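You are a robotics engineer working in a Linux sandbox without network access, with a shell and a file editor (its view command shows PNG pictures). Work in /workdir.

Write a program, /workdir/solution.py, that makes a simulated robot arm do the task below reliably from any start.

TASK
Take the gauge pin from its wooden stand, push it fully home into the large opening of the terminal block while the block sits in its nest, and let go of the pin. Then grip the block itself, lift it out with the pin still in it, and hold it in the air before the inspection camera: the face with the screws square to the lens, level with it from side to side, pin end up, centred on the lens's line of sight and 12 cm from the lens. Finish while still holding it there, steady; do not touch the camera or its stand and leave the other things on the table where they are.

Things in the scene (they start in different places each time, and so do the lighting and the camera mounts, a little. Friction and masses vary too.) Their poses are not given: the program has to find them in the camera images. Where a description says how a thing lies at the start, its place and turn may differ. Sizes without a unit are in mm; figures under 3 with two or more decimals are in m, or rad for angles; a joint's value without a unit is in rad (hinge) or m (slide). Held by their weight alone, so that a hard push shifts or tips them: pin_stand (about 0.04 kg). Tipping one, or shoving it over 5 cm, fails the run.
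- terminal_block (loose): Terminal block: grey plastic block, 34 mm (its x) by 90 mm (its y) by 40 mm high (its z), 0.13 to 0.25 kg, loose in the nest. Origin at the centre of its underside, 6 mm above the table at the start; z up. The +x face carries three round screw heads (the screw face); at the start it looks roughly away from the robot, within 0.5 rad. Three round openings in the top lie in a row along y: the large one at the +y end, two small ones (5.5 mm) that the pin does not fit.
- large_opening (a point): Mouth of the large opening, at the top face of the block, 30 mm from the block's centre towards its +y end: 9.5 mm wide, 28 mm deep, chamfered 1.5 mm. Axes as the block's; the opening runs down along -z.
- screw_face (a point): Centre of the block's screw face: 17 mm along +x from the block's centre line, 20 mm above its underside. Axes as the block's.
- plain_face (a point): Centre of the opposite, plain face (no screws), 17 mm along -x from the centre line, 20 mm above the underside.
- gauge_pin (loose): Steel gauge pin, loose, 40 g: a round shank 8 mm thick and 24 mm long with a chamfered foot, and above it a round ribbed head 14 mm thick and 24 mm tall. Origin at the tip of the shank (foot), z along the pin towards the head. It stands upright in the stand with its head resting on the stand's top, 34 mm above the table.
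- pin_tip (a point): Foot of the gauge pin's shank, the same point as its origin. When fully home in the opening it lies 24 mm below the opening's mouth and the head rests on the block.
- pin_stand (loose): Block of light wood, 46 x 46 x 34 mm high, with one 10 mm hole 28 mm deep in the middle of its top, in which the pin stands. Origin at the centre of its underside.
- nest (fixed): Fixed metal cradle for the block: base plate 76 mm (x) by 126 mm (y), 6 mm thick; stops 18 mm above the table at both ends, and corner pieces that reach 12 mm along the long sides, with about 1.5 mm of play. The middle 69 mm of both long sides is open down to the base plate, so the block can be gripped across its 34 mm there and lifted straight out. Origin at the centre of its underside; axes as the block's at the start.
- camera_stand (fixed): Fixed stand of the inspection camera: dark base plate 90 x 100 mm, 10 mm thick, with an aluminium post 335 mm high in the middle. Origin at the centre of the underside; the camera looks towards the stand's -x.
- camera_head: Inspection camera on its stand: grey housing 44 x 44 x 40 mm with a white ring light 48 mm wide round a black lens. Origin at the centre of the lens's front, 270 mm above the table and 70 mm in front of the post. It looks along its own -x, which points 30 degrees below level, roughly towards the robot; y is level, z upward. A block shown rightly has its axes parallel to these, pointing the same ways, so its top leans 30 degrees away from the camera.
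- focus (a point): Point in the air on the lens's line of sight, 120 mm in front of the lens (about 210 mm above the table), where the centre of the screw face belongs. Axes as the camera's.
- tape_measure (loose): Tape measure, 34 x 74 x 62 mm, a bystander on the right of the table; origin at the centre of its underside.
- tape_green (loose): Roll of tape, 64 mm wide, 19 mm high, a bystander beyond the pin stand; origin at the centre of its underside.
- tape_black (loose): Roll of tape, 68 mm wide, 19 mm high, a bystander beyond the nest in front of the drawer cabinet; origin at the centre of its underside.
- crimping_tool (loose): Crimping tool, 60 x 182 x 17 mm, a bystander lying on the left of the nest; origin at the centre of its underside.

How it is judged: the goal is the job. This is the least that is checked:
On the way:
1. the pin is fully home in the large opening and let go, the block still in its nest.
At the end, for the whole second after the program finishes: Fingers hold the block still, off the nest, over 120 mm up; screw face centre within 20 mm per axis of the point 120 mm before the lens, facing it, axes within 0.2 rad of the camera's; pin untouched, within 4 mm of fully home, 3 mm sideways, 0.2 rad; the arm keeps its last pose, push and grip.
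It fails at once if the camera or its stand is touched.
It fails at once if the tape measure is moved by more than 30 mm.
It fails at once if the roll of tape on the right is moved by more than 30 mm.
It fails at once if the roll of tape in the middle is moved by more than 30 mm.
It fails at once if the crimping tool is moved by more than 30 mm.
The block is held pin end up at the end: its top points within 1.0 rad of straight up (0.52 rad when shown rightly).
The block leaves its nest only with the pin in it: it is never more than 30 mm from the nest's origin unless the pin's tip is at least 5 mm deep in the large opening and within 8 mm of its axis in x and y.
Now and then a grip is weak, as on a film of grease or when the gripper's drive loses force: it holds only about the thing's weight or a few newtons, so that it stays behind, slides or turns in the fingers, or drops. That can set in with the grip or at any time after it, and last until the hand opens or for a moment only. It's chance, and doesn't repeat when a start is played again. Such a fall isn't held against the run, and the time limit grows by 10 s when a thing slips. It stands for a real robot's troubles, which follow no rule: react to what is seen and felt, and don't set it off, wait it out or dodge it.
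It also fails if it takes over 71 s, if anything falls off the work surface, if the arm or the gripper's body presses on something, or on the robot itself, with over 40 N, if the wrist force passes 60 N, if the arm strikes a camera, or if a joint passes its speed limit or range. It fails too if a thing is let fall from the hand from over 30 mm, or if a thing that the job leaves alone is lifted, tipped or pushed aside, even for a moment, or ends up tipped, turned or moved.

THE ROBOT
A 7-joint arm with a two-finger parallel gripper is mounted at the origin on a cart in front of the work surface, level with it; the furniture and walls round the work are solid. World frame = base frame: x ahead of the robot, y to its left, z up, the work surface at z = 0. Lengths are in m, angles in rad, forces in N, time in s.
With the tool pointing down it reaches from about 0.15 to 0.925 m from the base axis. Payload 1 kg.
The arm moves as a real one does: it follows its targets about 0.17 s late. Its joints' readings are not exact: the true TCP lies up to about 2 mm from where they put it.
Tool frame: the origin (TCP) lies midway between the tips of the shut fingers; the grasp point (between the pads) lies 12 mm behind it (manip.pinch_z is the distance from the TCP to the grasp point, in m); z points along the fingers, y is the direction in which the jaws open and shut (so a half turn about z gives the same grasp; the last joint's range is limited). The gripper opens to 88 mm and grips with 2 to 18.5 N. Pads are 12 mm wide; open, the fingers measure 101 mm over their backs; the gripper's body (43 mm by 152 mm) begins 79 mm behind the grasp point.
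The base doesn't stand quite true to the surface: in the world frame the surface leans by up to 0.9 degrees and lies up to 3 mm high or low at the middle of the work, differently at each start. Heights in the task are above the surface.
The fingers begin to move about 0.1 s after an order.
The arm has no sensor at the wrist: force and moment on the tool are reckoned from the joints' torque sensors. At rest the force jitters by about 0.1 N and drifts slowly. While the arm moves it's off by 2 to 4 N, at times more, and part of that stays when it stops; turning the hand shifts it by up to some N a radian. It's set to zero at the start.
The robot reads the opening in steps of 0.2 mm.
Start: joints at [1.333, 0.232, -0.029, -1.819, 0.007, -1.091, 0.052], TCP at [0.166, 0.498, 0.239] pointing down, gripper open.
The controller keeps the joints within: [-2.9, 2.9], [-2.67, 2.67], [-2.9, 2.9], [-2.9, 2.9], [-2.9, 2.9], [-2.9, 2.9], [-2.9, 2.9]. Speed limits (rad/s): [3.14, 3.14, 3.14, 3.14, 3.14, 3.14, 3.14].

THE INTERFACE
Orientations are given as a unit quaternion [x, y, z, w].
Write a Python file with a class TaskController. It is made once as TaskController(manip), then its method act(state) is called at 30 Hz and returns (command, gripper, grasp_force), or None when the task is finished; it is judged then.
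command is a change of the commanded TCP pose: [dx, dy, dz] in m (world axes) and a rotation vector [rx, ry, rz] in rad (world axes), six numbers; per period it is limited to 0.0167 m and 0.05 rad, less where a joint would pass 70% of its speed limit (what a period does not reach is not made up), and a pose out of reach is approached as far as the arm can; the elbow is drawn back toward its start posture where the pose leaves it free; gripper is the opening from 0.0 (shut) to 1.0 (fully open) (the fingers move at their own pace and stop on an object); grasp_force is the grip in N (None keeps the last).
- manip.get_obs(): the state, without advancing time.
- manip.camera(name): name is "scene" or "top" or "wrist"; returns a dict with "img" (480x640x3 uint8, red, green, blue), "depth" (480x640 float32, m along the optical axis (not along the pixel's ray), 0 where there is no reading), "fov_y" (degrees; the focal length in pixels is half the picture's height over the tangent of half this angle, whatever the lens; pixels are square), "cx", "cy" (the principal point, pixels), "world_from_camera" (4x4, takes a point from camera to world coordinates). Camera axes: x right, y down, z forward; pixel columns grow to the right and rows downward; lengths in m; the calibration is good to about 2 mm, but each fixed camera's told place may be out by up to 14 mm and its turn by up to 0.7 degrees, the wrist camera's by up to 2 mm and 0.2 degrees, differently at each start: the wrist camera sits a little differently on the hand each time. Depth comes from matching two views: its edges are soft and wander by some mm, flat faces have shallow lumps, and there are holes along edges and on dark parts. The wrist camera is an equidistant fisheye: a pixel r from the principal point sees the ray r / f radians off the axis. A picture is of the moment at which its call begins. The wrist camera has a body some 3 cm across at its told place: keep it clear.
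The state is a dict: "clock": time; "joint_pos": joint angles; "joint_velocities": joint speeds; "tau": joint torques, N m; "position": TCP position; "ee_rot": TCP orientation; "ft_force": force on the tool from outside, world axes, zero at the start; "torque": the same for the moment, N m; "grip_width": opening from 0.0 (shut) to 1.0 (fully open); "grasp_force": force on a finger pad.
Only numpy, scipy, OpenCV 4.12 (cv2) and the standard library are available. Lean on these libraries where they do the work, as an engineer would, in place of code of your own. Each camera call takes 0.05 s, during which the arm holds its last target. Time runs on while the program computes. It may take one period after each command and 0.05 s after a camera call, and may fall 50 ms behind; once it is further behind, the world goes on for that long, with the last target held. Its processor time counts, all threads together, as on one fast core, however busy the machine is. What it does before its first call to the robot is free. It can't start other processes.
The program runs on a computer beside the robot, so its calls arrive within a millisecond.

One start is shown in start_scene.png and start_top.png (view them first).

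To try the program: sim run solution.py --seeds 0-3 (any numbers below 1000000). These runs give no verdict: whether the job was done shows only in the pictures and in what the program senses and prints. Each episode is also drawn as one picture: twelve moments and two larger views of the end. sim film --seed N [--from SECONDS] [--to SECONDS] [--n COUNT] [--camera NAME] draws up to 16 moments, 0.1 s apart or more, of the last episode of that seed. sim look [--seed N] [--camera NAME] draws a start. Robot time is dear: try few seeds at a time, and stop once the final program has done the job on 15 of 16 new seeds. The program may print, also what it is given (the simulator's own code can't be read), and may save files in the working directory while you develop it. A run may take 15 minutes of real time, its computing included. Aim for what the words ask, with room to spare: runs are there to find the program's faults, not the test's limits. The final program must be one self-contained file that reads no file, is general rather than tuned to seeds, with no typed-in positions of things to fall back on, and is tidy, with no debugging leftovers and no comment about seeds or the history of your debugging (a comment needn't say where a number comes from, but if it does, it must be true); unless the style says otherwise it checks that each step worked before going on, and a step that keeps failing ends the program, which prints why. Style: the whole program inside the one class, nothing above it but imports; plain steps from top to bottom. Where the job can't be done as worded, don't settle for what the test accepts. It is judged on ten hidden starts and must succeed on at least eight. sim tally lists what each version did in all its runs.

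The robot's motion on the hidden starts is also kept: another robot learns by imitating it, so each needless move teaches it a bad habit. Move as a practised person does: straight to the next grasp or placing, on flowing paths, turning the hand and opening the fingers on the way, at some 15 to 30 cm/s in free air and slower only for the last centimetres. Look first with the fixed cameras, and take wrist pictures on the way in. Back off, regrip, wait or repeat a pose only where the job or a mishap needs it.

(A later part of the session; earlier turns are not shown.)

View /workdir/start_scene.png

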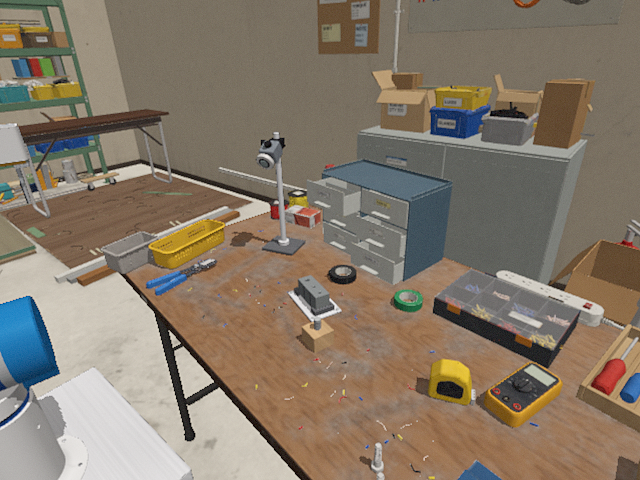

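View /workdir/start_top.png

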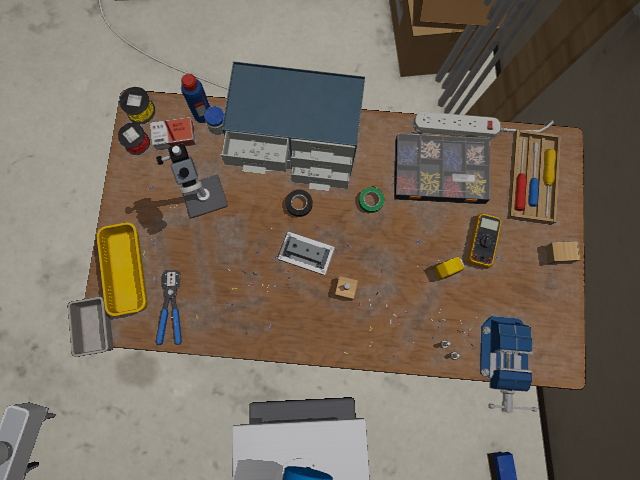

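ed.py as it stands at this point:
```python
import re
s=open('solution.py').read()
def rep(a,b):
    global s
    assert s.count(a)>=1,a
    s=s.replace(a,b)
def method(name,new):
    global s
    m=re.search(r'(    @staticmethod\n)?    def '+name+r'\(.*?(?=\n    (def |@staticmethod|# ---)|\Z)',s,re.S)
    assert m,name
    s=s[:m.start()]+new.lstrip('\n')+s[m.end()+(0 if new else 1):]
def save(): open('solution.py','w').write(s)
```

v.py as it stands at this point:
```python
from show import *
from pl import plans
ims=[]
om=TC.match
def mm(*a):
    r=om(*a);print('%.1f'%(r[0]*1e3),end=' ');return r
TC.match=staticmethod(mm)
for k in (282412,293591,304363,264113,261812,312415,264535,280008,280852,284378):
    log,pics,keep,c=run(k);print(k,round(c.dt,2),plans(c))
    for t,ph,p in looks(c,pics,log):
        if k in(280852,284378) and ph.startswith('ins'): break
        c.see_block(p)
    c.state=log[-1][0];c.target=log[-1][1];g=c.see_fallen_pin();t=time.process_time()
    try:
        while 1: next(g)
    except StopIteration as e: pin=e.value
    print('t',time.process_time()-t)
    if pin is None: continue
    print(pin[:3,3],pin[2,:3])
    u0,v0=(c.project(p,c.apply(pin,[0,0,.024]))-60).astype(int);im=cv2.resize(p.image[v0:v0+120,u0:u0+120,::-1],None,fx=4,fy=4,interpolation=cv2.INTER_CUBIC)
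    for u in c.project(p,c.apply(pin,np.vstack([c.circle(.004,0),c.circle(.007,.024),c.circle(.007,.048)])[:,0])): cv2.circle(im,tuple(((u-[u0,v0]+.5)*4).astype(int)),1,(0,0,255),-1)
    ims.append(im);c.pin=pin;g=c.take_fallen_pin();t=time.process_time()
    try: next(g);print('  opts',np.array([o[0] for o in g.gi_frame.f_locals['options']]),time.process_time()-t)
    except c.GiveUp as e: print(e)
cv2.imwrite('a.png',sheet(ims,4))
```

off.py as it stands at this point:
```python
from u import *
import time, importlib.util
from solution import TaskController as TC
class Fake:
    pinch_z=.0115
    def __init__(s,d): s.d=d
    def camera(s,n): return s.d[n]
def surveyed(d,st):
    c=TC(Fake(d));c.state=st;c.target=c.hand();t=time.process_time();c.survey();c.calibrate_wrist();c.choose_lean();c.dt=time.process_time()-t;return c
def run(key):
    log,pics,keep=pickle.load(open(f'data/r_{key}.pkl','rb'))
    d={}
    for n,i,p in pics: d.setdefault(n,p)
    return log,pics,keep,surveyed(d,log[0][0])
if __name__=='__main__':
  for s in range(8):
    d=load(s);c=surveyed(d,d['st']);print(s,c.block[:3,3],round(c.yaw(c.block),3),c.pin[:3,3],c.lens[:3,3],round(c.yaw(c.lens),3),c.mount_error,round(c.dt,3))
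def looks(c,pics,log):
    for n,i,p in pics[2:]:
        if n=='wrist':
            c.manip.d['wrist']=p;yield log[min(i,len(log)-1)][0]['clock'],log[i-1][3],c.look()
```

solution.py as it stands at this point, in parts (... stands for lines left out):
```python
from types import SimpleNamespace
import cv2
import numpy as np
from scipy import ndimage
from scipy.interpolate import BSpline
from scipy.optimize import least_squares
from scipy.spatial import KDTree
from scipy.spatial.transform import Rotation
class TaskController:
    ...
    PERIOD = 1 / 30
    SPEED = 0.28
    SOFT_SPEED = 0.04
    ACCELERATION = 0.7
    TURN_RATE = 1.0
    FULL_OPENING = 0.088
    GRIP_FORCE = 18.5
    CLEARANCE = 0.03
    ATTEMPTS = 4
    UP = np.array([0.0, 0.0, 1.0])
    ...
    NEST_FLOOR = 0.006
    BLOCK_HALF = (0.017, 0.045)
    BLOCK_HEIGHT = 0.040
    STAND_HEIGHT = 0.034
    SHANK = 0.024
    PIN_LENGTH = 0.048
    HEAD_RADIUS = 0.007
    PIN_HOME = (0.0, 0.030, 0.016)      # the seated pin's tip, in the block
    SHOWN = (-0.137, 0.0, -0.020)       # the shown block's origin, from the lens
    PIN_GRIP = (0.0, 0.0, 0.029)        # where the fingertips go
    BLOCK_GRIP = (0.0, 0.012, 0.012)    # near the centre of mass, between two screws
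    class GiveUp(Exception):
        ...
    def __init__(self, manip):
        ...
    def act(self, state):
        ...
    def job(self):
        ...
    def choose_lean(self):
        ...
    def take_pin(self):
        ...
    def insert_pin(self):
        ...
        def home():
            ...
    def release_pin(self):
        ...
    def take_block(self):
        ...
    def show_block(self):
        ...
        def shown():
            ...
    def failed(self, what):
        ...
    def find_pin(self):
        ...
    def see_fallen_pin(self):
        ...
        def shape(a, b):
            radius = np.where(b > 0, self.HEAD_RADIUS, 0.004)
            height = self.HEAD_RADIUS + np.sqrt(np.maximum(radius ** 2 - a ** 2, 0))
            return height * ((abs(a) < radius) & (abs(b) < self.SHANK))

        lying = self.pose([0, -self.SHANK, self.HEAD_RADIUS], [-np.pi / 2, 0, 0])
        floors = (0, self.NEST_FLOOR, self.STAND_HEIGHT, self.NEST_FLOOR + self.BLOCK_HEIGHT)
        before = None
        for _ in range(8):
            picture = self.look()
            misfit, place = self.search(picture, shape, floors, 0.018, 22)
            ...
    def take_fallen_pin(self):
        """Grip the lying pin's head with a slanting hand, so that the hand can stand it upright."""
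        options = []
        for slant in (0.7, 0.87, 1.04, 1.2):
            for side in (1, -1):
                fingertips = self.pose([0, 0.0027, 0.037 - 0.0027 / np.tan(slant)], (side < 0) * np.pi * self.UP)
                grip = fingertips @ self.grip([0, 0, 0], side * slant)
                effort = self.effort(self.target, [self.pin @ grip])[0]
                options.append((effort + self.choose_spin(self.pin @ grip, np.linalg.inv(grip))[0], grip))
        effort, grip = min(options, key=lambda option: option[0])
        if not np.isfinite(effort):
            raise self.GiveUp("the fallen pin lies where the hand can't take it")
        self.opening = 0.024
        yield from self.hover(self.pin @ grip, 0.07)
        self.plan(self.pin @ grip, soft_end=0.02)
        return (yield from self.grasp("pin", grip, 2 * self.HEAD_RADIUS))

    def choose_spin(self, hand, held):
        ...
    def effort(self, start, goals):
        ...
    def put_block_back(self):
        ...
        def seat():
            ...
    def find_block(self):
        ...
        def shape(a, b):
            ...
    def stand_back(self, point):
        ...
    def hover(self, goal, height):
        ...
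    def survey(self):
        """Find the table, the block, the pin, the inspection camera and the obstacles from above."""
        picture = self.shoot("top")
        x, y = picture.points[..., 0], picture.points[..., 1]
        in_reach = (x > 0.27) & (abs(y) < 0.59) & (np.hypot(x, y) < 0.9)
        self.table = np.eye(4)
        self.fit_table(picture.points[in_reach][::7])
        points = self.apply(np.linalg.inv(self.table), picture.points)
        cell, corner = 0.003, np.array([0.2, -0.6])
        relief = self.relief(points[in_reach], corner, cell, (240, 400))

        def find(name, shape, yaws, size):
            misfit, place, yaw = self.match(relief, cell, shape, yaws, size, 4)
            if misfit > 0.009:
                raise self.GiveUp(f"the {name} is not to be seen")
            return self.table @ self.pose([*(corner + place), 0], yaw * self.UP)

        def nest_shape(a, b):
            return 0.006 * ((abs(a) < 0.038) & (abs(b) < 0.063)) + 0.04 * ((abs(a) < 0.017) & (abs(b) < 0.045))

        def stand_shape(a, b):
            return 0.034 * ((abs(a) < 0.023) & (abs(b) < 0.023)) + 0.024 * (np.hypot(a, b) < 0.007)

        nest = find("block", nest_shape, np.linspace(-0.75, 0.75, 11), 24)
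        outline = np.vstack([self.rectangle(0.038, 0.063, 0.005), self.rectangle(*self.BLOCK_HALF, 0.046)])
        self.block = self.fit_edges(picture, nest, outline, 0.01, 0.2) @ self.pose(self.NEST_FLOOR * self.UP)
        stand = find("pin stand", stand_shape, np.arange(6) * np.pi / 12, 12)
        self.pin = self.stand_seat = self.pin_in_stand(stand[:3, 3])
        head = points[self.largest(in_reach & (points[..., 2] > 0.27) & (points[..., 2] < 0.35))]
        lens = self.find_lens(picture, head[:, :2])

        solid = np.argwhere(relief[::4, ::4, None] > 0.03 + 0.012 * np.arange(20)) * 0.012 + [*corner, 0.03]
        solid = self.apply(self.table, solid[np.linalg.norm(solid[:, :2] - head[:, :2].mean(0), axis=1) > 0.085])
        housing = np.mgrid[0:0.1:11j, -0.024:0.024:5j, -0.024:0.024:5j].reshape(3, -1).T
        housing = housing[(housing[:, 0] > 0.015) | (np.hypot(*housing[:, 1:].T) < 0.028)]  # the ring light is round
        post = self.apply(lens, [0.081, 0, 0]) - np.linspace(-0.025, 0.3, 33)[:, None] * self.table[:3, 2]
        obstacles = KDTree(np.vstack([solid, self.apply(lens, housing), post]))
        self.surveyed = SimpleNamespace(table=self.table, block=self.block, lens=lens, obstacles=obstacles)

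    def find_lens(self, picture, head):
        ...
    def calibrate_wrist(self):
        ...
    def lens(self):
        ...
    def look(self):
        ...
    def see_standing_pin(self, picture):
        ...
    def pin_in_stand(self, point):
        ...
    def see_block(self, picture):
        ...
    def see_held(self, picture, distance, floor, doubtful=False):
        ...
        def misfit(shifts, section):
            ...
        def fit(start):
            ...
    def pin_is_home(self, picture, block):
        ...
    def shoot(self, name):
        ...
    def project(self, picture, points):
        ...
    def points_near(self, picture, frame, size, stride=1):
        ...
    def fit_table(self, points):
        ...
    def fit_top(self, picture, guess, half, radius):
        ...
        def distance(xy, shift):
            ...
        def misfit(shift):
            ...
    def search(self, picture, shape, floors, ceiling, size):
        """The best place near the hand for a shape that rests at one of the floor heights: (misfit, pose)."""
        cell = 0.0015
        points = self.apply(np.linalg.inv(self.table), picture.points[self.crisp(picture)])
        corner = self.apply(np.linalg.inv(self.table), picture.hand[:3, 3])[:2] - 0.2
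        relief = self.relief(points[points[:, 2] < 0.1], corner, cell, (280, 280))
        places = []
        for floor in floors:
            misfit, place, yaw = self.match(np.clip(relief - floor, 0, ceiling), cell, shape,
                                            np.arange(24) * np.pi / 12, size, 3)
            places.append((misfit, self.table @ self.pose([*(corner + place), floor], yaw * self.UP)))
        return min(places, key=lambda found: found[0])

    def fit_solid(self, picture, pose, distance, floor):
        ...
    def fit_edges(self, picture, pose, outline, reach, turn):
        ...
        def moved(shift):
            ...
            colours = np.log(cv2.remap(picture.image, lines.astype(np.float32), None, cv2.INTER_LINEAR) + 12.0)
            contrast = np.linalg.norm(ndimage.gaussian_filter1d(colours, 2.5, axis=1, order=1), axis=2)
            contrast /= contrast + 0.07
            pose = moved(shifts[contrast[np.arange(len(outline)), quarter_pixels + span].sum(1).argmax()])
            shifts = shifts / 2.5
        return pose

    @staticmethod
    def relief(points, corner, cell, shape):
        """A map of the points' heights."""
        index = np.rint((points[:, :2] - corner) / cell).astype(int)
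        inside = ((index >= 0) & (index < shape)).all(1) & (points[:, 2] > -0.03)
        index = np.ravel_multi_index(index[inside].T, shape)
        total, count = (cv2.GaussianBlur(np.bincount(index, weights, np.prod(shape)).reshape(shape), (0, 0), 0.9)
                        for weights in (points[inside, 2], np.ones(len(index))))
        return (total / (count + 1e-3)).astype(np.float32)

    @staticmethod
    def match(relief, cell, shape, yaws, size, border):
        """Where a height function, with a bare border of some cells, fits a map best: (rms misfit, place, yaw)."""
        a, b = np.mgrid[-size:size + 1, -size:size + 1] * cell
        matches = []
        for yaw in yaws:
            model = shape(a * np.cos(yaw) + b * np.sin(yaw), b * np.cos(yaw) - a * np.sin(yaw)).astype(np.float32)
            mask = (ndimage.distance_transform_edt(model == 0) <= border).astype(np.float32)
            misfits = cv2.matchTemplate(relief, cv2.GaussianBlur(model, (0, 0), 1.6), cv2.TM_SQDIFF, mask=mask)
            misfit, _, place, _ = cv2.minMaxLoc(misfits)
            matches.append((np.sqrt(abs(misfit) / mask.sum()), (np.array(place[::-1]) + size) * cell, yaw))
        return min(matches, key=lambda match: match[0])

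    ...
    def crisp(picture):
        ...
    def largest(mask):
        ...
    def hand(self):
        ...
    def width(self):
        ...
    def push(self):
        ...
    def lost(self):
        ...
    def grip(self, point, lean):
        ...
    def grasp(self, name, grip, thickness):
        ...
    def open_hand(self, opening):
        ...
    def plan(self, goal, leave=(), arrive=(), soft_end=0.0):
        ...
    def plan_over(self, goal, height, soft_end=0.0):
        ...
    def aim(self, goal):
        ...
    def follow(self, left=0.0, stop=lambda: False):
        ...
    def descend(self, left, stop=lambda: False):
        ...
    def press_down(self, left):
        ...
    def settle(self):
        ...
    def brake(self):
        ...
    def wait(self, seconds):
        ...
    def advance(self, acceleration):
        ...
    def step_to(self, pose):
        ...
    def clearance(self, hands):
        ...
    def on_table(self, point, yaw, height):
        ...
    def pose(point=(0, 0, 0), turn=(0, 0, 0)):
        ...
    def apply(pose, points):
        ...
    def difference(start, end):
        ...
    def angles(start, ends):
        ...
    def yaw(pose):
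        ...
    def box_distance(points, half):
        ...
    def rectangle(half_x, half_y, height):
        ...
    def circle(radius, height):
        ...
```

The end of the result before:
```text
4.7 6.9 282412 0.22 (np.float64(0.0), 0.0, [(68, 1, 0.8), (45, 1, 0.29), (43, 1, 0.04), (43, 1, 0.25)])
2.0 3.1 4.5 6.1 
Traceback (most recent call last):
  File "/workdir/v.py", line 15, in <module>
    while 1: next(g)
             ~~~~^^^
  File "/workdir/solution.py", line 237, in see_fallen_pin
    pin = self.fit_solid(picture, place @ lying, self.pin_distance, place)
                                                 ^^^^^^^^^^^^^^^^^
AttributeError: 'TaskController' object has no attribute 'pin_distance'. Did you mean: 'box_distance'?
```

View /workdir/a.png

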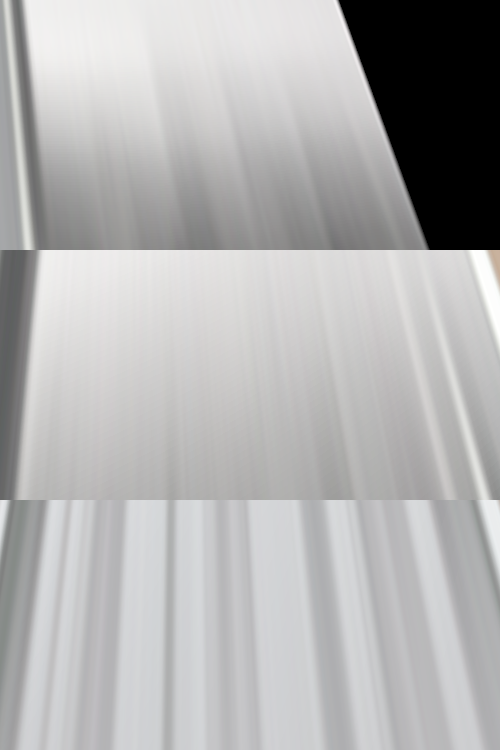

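```bash
cd /workdir; python3 - <<'E'
from ed import *
rep('''    @staticmethod
    def pose(point''','''    def pin_distance(self, points):
        """Signed distance from the pin, which soft depth makes a little thinner than it is."""
        section = np.stack([np.hypot(points[..., 0], points[..., 1]), points[..., 2]], -1)
        return np.minimum(self.box_distance(section - [0, 0.012], [0.003, 0.012]),
                          self.box_distance(section - [0, 0.036], [0.0062, 0.012]))

    def block_distance(self, points):
        """Signed distance from the block with the pin home."""
        body = self.box_distance(points - self.BLOCK_HEIGHT / 2 * self.UP, [*self.BLOCK_HALF, self.BLOCK_HEIGHT / 2])
        return np.minimum(body, self.pin_distance(points - self.PIN_HOME))

    @staticmethod
    def pose(point''')
rep("def match(relief, cell, shape, yaws, size, border):","def match(relief, cell, shape, yaws, size, border, blur):")
rep("(0, 0), 1.6)","(0, 0), blur)")
rep("shape, yaws, size, 4)","shape, yaws, size, border=5, blur=2.3)")
rep("size, 3)","size, border=3, blur=1.3)")
rep("np.pi / 12, 12)","np.pi / 12, 14)")
save()
E
rm a.png; OMP_NUM_THREADS=1 python3 v.py; cp v.py fp.py
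cat > marg.py <<'E'
from off import *
om=TC.match
def mm(rel,cell,*a,**k):
    r=om(rel,cell,*a,**k);q=rel.copy();i,j=(r[1]/cell).astype(int);q[max(i-16,0):i+16,j-16:j+16]=0;r2=om(q,cell,*a,**k);print('%.1f/%.1f'%(r[0]*1e3,r2[0]*1e3),(r2[1]+[.2,-.6]).round(2),end=' ');return r
TC.match=staticmethod(mm)
for f in sorted(glob.glob('data/r_*.pkl')):
    log,pics,keep,c=run(f[7:-4]);print(f[7:-4],c.block[:2,3],c.pin[:2,3],c.lens()[:2,3],round(c.yaw(c.lens()),2))
E
python3 marg.py
```

View /workdir/a.png

```text
3.9/8.9 [ 0.5  -0.38] 4.0/11.1 [0.46 0.38] 261812 [0.4416 0.0061] [ 0.4608 -0.141 ] [0.641 0.234] 0.1
4.2/10.1 [0.62 0.44] 2.7/10.7 [ 0.43 -0.06] 264113 [ 0.4352 -0.0413] [ 0.452  -0.1949] [0.5775 0.1079] 0.26
8.3/10.0 [ 0.5  -0.37] 4.7/10.9 [0.37 0.47] 264535 [0.578  0.1506] [ 0.5599 -0.2699] [0.5863 0.2988] 0.16
3.8/9.8 [ 0.49 -0.38] 3.4/12.0 [0.48 0.23] 276425 [0.4569 0.0195] [ 0.329  -0.2641] [0.5523 0.2368] 0.01
4.3/10.4 [ 0.5  -0.38] 3.9/11.4 [0.64 0.41] 280008 [0.433  0.0673] [ 0.4731 -0.0901] [0.5546 0.09  ] 0.47
4.1/10.2 [ 0.49 -0.39] 4.0/10.4 [ 0.61 -0.51] 280852 [ 0.513 -0.058] [ 0.5838 -0.207 ] [0.6151 0.2259] 0.16
3.8/9.6 [ 0.5 -0.4] 6.0/9.8 [0.56 0.  ] 282412 [0.549 0.026] [ 0.5091 -0.135 ] [0.5599 0.1893] 0.33
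3.8/9.2 [ 0.51 -0.38] 4.8/9.8 [ 0.62 -0.49] 284378 [0.5711 0.1568] [ 0.6167 -0.1412] [0.6257 0.248 ] 0.48
4.3/10.4 [ 0.51 -0.11] 5.6/10.2 [ 0.62 -0.5 ] 284613 [0.5884 0.0407] [ 0.5089 -0.1052] [0.622  0.2779] 0.04
4.4/10.0 [ 0.51 -0.38] 3.8/10.3 [ 0.63 -0.5 ] 293591 [ 0.4979 -0.0659] [ 0.3711 -0.2819] [0.5997 0.2654] 0.37
4.1/8.9 [ 0.5  -0.39] 5.6/11.0 [0.46 0.23] 296129 [0.4478 0.0912] [ 0.4671 -0.159 ] [0.531  0.1302] 0.2
4.4/9.1 [ 0.4  -0.22] 6.7/10.7 [0.4  0.54] 304363 [0.5802 0.087 ] [ 0.4041 -0.2191] [0.6333 0.2525] 0.44
4.6/8.8 [ 0.48 -0.38] 3.3/10.7 [0.64 0.41] 311812 [0.5775 0.088 ] [ 0.6081 -0.282 ] [0.5729 0.2328] 0.31
5.1/9.3 [ 0.51 -0.38] 4.3/10.3 [ 0.62 -0.49] 312415 [0.5085 0.1135] [ 0.518  -0.2551] [0.6018 0.2597] 0.23
Traceback (most recent call last):
  File "/workdir/v.py", line 9, in <module>
    log,pics,keep,c=run(k);print(k,round(c.dt,2),plans(c))
                    ~~~^^^
  File "/workdir/off.py", line 14, in run
    return log,pics,keep,surveyed(d,log[0][0])
                         ~~~~~~~~^^^^^^^^^^^^^
  File "/workdir/off.py", line 9, in surveyed
    c=TC(Fake(d));c.state=st;c.target=c.hand();t=time.process_time();c.survey();c.calibrate_wrist();c.choose_lean();c.dt=time.process_time()-t;return c
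                                                                     ~~~~~~~~^^
  File "/workdir/solution.py", line 362, in survey
    nest = find("block", nest_shape, np.linspace(-0.75, 0.75, 11), 24)
  File "/workdir/solution.py", line 351, in find
    misfit, place, yaw = self.match(relief, cell, shape, yaws, size, border=5, blur=2.3)
                         ~~~~~~~~~~^^^^^^^^^^^^^^^^^^^^^^^^^^^^^^^^^^^^^^^^^^^^^^^^^^^^^
TypeError: mm() got an unexpected keyword argument 'border'
```

```text
The path /workdir/a.png does not exist. Please provide a valid path.
```

```bash
cd /workdir; sed -i 's/def mm(\*a)/def mm(*a,**k)/; s/om(\*a)/om(*a,**k)/' fp.py; OMP_NUM_THREADS=1 python3 fp.py; cat > v.py <<'E'
from off import *
o=[]
for k in(264535,304363):
    log,pics,keep,c=run(k);p=c.shoot('top');h=c.apply(np.linalg.inv(c.table),p.points)[...,2];sl=np.s_[160:340,150:480]
    S=cv2.cvtColor(p.image,cv2.COLOR_RGB2HSV)[...,1]/255
    o.append(np.hstack([p.image[sl][...,::-1],hmap(np.nan_to_num(h),-.02,.08,p.depth>0)[sl],hmap(S,0,1,S>-1)[sl]]))
cv2.imwrite('b.png',cv2.resize(np.vstack(o),None,fx=2,fy=2,interpolation=0))
E
python3 v.py
```

View /workdir/a.png

View /workdir/b.png

```text
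3.8 6.0 282412 0.19 (np.float64(0.0), 0.0, [(68, 1, 0.8), (45, 1, 0.29), (43, 1, 0.04), (43, 1, 0.25)])
2.2 3.3 4.6 6.4 2.2 3.3 4.6 6.4 t 1.660621828
[ 0.4347 -0.053   0.0091] [-0.0072 -1.      0.0008]
  opts [ 4.7689     inf  3.6119     inf  3.7041  8.0099  3.8095 10.216 ] 0.10670427199999999
4.4 3.8 293591 0.16 (np.float64(0.0), 0.0, [(68, 1, 0.89), (68, 1, 0.37), (60, 1, 0.04), (60, 1, 0.36)])
1.1 4.3 4.5 7.1 1.1 4.3 4.5 7.1 t 1.6257524390000007
[ 0.3754 -0.2365  0.012 ] [-0.0125 -0.9999  0.0005]
  opts [4.3265    inf 3.4243    inf    inf    inf    inf    inf] 0.1095838450000004
4.4 6.7 304363 0.16 (np.float64(0.0), 0.0, [(68, 1, 0.84), (42, 1, 0.48), (60, 1, 0.04), (60, 1, 0.23)])
3.7 3.9 4.5 0.9 3.7 3.9 4.5 0.9 t 1.6362661890000005
[0.564  0.0608 0.0563] [-0.0167 -0.9999 -0.0045]
the fallen pin lies where the hand can't take it
4.2 2.7 264113 0.17 (np.float64(0.0), 0.0, [(68, 1, 0.83), (68, 1, 0.28), (60, 1, 0.04), (60, 1, 0.22)])
2.2 4.2 4.5 6.0 2.2 4.2 4.5 6.0 t 1.7794971889999998
[ 0.5157 -0.1615  0.0061] [ 0.0059 -1.     -0.0054]
the fallen pin lies where the hand can't take it
3.9 4.0 261812 0.17 (np.float64(0.0), 0.0, [(68, 1, 0.79), (68, 1, 0.27), (60, 1, 0.04), (60, 1, 0.31)])
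1.9 4.2 4.6 7.1 1.9 4.2 4.6 7.1 t 1.8269523759999995
[ 0.4503 -0.0893  0.0116] [ 0.0062 -0.9998  0.0179]
  opts [5.2205    inf 5.1965    inf    inf    inf    inf    inf] 0.12686954700000008
5.1 4.3 312415 0.19 (np.float64(0.0), 0.0, [(68, 1, 0.91), (68, 1, 0.49), (60, 1, 0.04), (60, 1, 0.23)])
1.3 4.1 4.8 7.1 1.3 4.1 4.8 7.1 t 1.8342581809999992
[ 0.5023 -0.0266  0.0125] [ 0.0112 -0.9997 -0.0209]
  opts [   inf 3.5388    inf 3.5357    inf 3.5419    inf 5.5096] 0.1283532790000006
8.3 4.7 264535 0.19 (np.float64(0.0), 0.0, [(68, 1, 0.94), (42, 1, 0.54), (35, 1, 0.04), (34, 1, 0.25)])
1.7 4.2 4.5 7.1 1.7 4.2 4.5 7.1 t 1.8085082110000013
[0.5687 0.05   0.0108] [-0.0012 -1.     -0.0012]
  opts [   inf 4.3876    inf 4.3305    inf 4.288     inf 6.5653] 0.1375546149999991
4.3 3.9 280008 0.17 (np.float64(0.0), 0.0, [(68, 1, 0.75), (41, 1, 0.28), (60, 1, 0.04), (59, 1, 0.18)])
1.6 4.4 4.6 5.9 1.6 4.4 4.6 5.9 t 1.8313817980000007
[ 0.4626 -0.0422  0.0064] [-0.0018 -0.9992  0.0402]
  opts [ 5.1859     inf  4.0711  9.8464     inf 10.6334     inf     inf] 0.13868269700000013
4.1 4.0 280852 0.19 (np.float64(0.0), 0.0, [(68, 1, 0.9), (68, 1, 0.29), (60, 1, 0.04), (60, 1, 0.34)])
3.9 4.5 2.7 4.8 3.9 4.5 2.7 4.8 t 1.8583377890000001
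[ 0.7325 -0.2786  0.0437] [ 0.0052 -0.9966 -0.0828]
  opts [   inf    inf    inf 4.9455    inf 5.1437    inf 8.757 ] 0.11861172099999706
3.8 4.8 284378 0.2 (np.float64(0.16), 0.0, [(68, 1, 0.86), (33, 1, 0.42), (53, 1, 0.04), (53, 1, 0.19)])
5.6 3.8 4.7 5.1 t 0.8692316180000006
```

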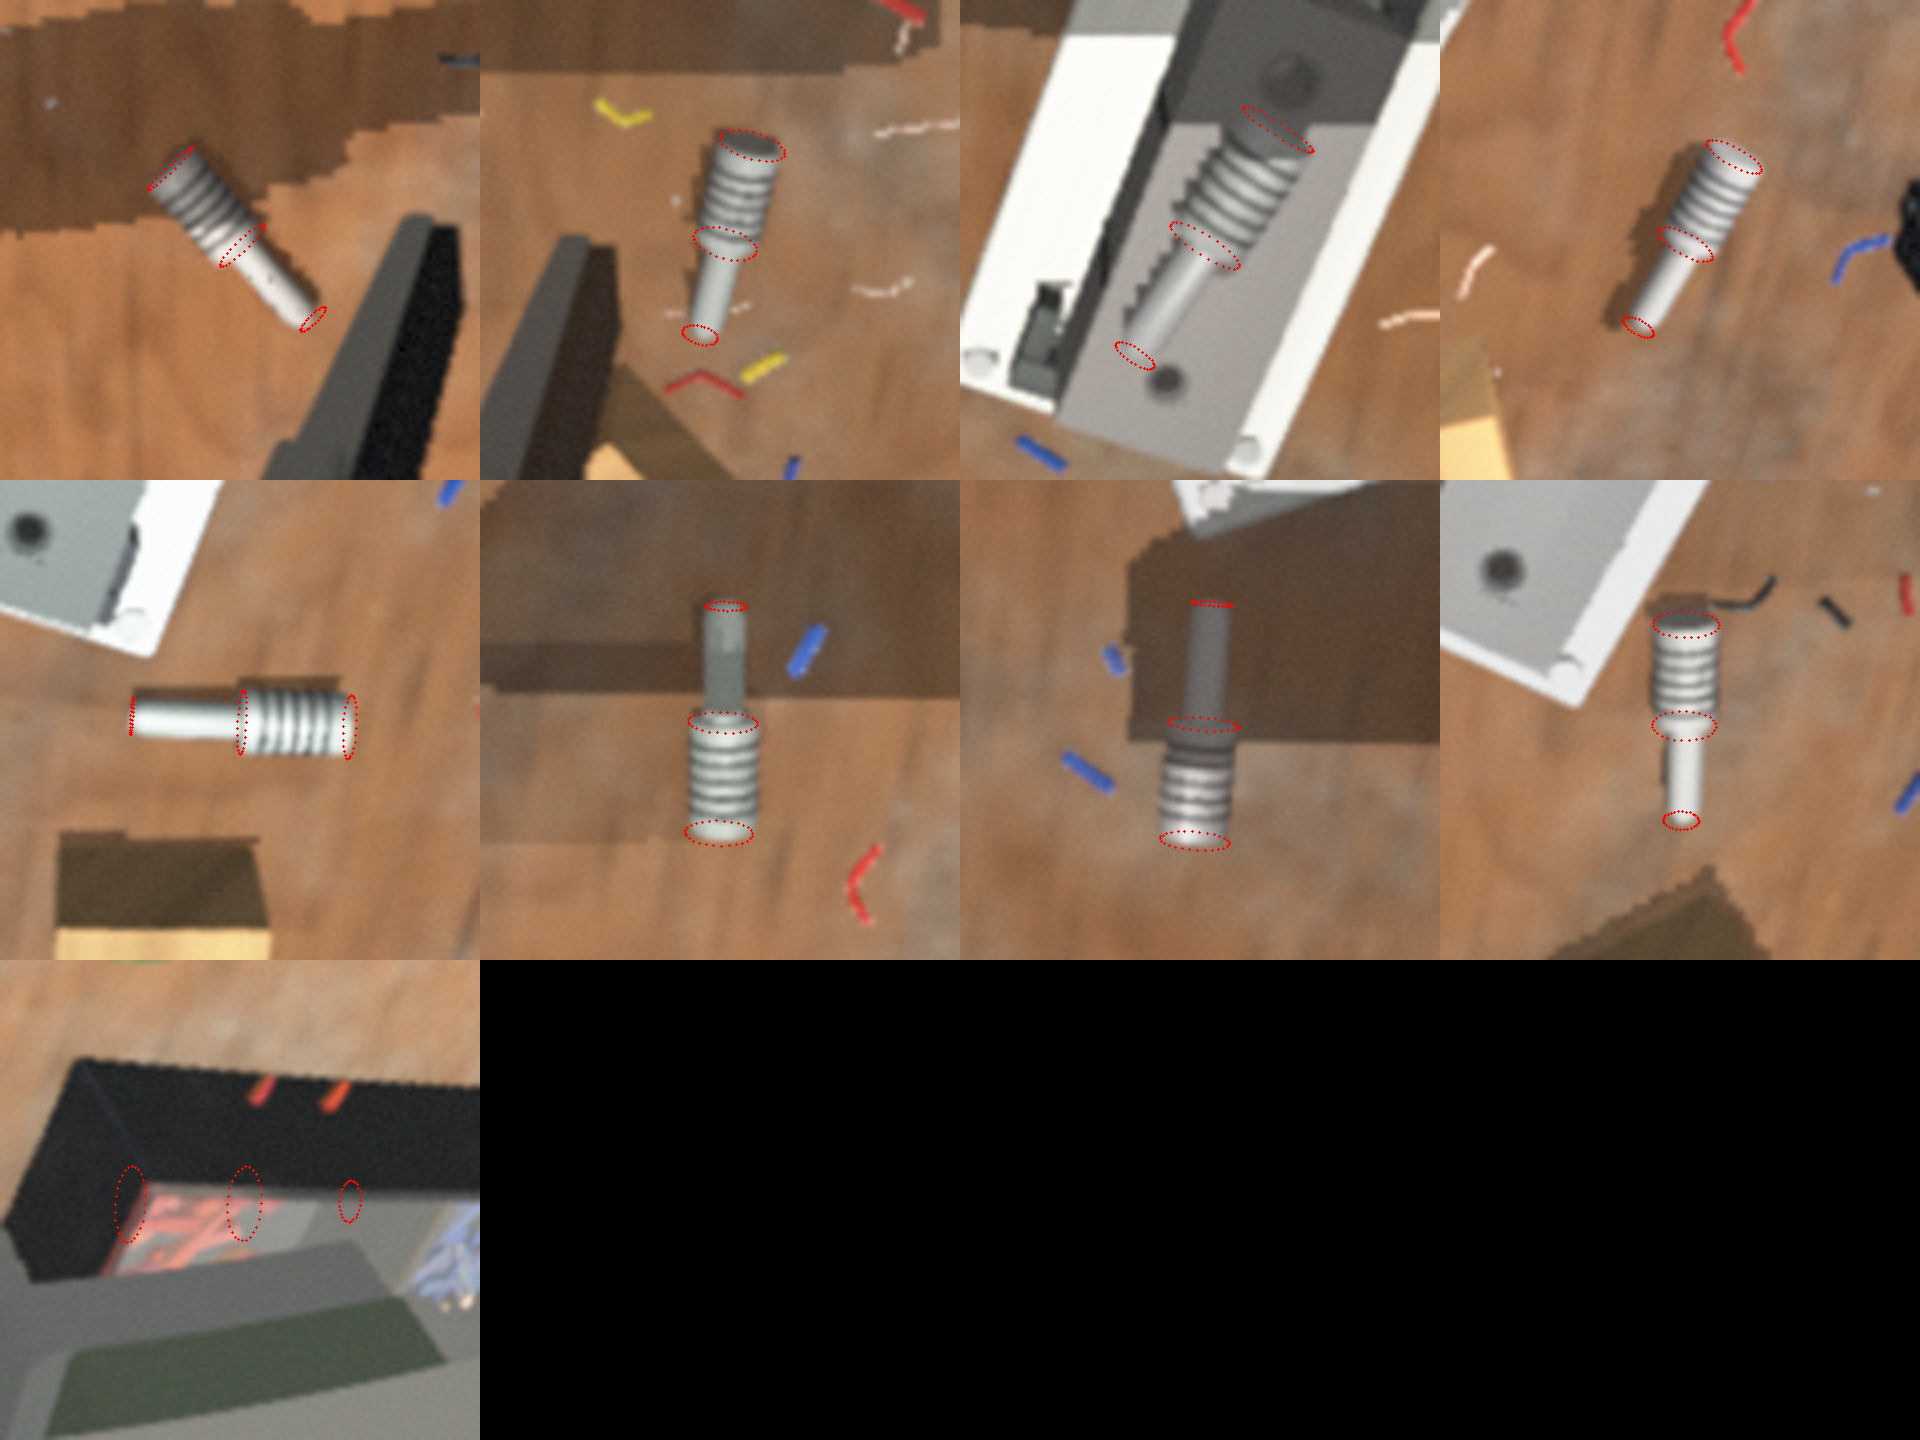

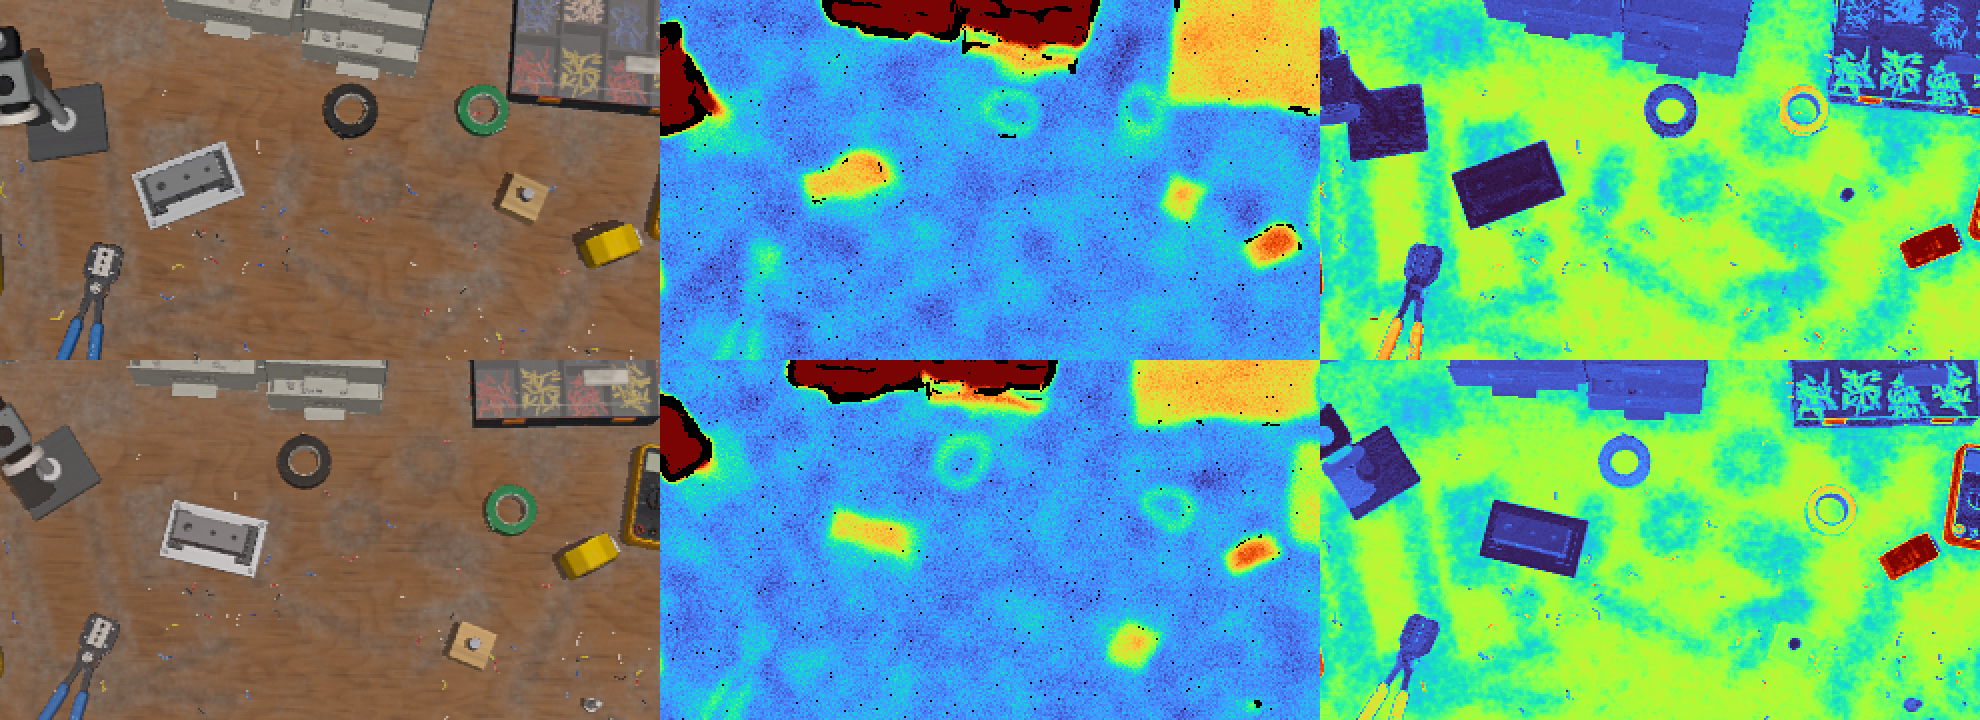

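```bash
cd /workdir; python3 - <<'E'
from ed import *
rep('''        relief = self.relief(points[in_reach], corner, cell, (240, 400))
''','''        relief = self.relief(points[in_reach], corner, cell, (240, 400))

        # Depth alone distorts small things, so grey ones are raised in the map and garish ones flattened.
        saturation = cv2.cvtColor(picture.image, cv2.COLOR_RGB2HSV)[..., 1][in_reach] / 255
        marked = points[in_reach]
        marked[:, 2] = marked[:, 2] * (saturation < 0.85) + np.interp(saturation, [0.2, 0.35], [0.02, 0])
        marked = self.relief(marked, corner, cell, relief.shape)
''')
rep("self.match(relief, cell, shape, yaws, size, border=5","self.match(marked, cell, shape, yaws, size, border=5")
rep("misfit > 0.009","misfit > 0.013")
rep("return 0.006 * ((abs(a) < 0.038)","return 0.026 * ((abs(a) < 0.038)")
rep("+ 0.024 * (np.hypot(a, b) < 0.007)","+ 0.044 * (np.hypot(a, b) < 0.007)")
rep('''        return (total / (count + 1e-3)).astype(np.float32)''','''        nearest = tuple(ndimage.distance_transform_edt(count < 0.05, return_distances=False, return_indices=True))
        return (total[nearest] / count[nearest]).astype(np.float32)''')
rep('''"""A map of the points' heights."""''','''"""A map of the points' heights; a hidden cell takes the height of the nearest seen one."""''')
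rep("cell = 0.0015","cell = 0.002");rep("(280, 280)","(210, 210)");rep("0.018, 22)","0.018, 16)");rep("0.07, 38)","0.07, 28)");rep("border=3, blur=1.3","border=2.5, blur=1.0")
rep("(0.7, 0.87, 1.04, 1.2)","(0.8, 1.0, 1.2, 1.35, 1.5)")
save()
E
OMP_NUM_THREADS=1 python3 fp.py; python3 marg.py
```

```text
4.6 6.3 282412 0.22 (np.float64(0.0), 0.0, [(68, 1, 0.8), (45, 1, 0.29), (43, 1, 0.04), (43, 1, 0.25)])
2.2 3.8 4.6 6.2 2.2 3.8 4.6 6.2 t 0.703907681
[ 0.4347 -0.053   0.0092] [-0.0073 -1.      0.0007]
  opts [ 3.5786     inf  3.6811  8.1534  3.8097 10.2141     inf     inf     inf     inf] 0.16240970499999996
5.3 4.1 293591 0.21 (np.float64(0.0), 0.0, [(68, 1, 0.89), (68, 1, 0.37), (60, 1, 0.04), (60, 1, 0.36)])
1.5 4.5 4.4 7.1 1.5 4.5 4.4 7.1 t 0.6589984469999999
[ 0.3754 -0.2365  0.012 ] [-0.0125 -0.9999  0.0005]
  opts [3.4059    inf    inf    inf    inf    inf    inf    inf    inf    inf] 0.1348738730000001
6.2 7.3 304363 0.21 (np.float64(0.0), 0.0, [(68, 1, 0.84), (42, 1, 0.48), (60, 1, 0.04), (60, 1, 0.23)])
4.4 3.8 4.4 1.0 4.4 3.8 4.4 1.0 t 0.6847542469999999
[0.564  0.0608 0.0563] [-0.0167 -0.9999 -0.0045]
  opts [   inf    inf    inf    inf    inf    inf 4.6028    inf 7.1277    inf] 0.16188283499999967
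4.7 3.7 264113 0.22 (np.float64(0.0), 0.0, [(68, 1, 0.83), (68, 1, 0.28), (60, 1, 0.04), (60, 1, 0.22)])
2.1 4.5 4.4 5.7 2.1 4.5 4.4 5.7 t 0.6654759600000002
[ 0.5157 -0.1615  0.0061] [ 0.0058 -1.     -0.0054]
the fallen pin lies where the hand can't take it
4.7 5.2 261812 0.21 (np.float64(0.0), 0.0, [(68, 1, 0.79), (68, 1, 0.27), (60, 1, 0.04), (60, 1, 0.31)])
1.9 4.6 4.5 7.1 1.9 4.6 4.5 7.1 t 0.6651001619999999
[ 0.4503 -0.0893  0.0116] [ 0.0062 -0.9998  0.0179]
  opts [4.6666    inf    inf    inf    inf    inf    inf    inf    inf    inf] 0.13587726400000033
6.0 5.4 312415 0.2 (np.float64(0.0), 0.0, [(68, 1, 0.91), (68, 1, 0.49), (60, 1, 0.04), (60, 1, 0.23)])
1.4 4.5 4.7 7.1 1.4 4.5 4.7 7.1 t 0.6597659280000006
[ 0.5023 -0.0267  0.0125] [ 0.0112 -0.9997 -0.0211]
  opts [   inf 3.536     inf 3.5401    inf 5.5099    inf    inf    inf    inf] 0.1501171750000001
9.3 5.2 264535 0.21 (np.float64(0.0), 0.0, [(68, 1, 0.94), (42, 1, 0.54), (35, 1, 0.04), (34, 1, 0.25)])
1.5 4.4 4.6 7.1 1.5 4.4 4.6 7.1 t 0.6784344230000006
[0.5687 0.05   0.0108] [-0.0012 -1.     -0.0012]
  opts [   inf 4.352     inf 4.2968    inf 6.5653    inf    inf    inf    inf] 0.18537354200000067
5.2 4.6 280008 0.21 (np.float64(0.0), 0.0, [(68, 1, 0.75), (41, 1, 0.28), (60, 1, 0.04), (59, 1, 0.18)])
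1.6 4.4 4.6 5.5 1.6 4.4 4.6 5.5 t 0.698542676999999
[ 0.4626 -0.0422  0.0064] [-0.0018 -0.9992  0.0402]
  opts [ 4.4607 10.19       inf  9.9742     inf     inf     inf     inf     inf     inf] 0.16475428699999917
5.7 4.6 280852 0.19 (np.float64(0.0), 0.0, [(68, 1, 0.9), (68, 1, 0.29), (60, 1, 0.04), (60, 1, 0.34)])
3.6 4.3 4.5 4.8 t 0.2982043000000001
5.1 5.5 284378 0.2 (np.float64(0.16), 0.0, [(68, 1, 0.86), (33, 1, 0.42), (53, 1, 0.04), (53, 1, 0.19)])
4.6 4.2 5.2 5.3 t 0.3268802719999986
4.7/14.2 [ 0.57 -0.48] 5.2/9.9 [0.5  0.23] 261812 [0.4416 0.0061] [ 0.4608 -0.141 ] [0.641 0.234] 0.1
4.7/14.2 [ 0.55 -0.49] 3.7/8.2 [0.46 0.2 ] 264113 [ 0.4352 -0.0413] [ 0.452  -0.1949] [0.5775 0.1079] 0.26
9.3/14.3 [ 0.57 -0.47] 5.2/7.3 [0.48 0.25] 264535 [0.578  0.1506] [ 0.5599 -0.2699] [0.5863 0.2988] 0.16
5.0/13.6 [ 0.56 -0.49] 3.6/8.0 [0.49 0.22] 276425 [0.4571 0.0198] [ 0.329  -0.2641] [0.5523 0.2368] 0.01
5.2/13.9 [ 0.57 -0.48] 4.6/8.7 [0.48 0.26] 280008 [0.433  0.0673] [ 0.4731 -0.0901] [0.5546 0.09  ] 0.47
5.7/15.2 [ 0.57 -0.5 ] 4.6/9.0 [0.46 0.22] 280852 [ 0.5131 -0.0577] [ 0.5838 -0.207 ] [0.6151 0.2259] 0.16
4.6/14.7 [ 0.57 -0.5 ] 6.3/8.2 [0.49 0.19] 282412 [0.549 0.026] [ 0.5091 -0.135 ] [0.5599 0.1893] 0.33
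5.1/16.3 [ 0.57 -0.49] 5.5/9.5 [0.48 0.2 ] 284378 [0.5711 0.1568] [ 0.6167 -0.1412] [0.6257 0.248 ] 0.48
5.4/14.9 [ 0.57 -0.49] 5.8/8.8 [0.53 0.23] 284613 [0.5887 0.0406] [ 0.5089 -0.1052] [0.622  0.2779] 0.04
5.3/13.9 [ 0.58 -0.49] 4.1/8.9 [0.55 0.26] 293591 [ 0.4979 -0.0659] [ 0.3711 -0.2819] [0.5997 0.2654] 0.37
4.9/14.6 [ 0.57 -0.5 ] 7.2/9.4 [0.47 0.23] 296129 [0.4478 0.0912] [ 0.4671 -0.159 ] [0.531  0.1302] 0.2
6.2/15.5 [ 0.57 -0.48] 7.3/9.6 [0.47 0.25] 304363 [0.5805 0.0874] [ 0.4041 -0.2191] [0.6333 0.2525] 0.44
5.7/14.7 [ 0.55 -0.48] 3.9/9.8 [0.5  0.28] 311812 [0.5775 0.088 ] [ 0.6081 -0.282 ] [0.5729 0.2328] 0.31
6.0/14.6 [ 0.58 -0.48] 5.4/9.4 [0.52 0.31] 312415 [0.5086 0.1136] [ 0.518  -0.2551] [0.6018 0.2597] 0.23
```

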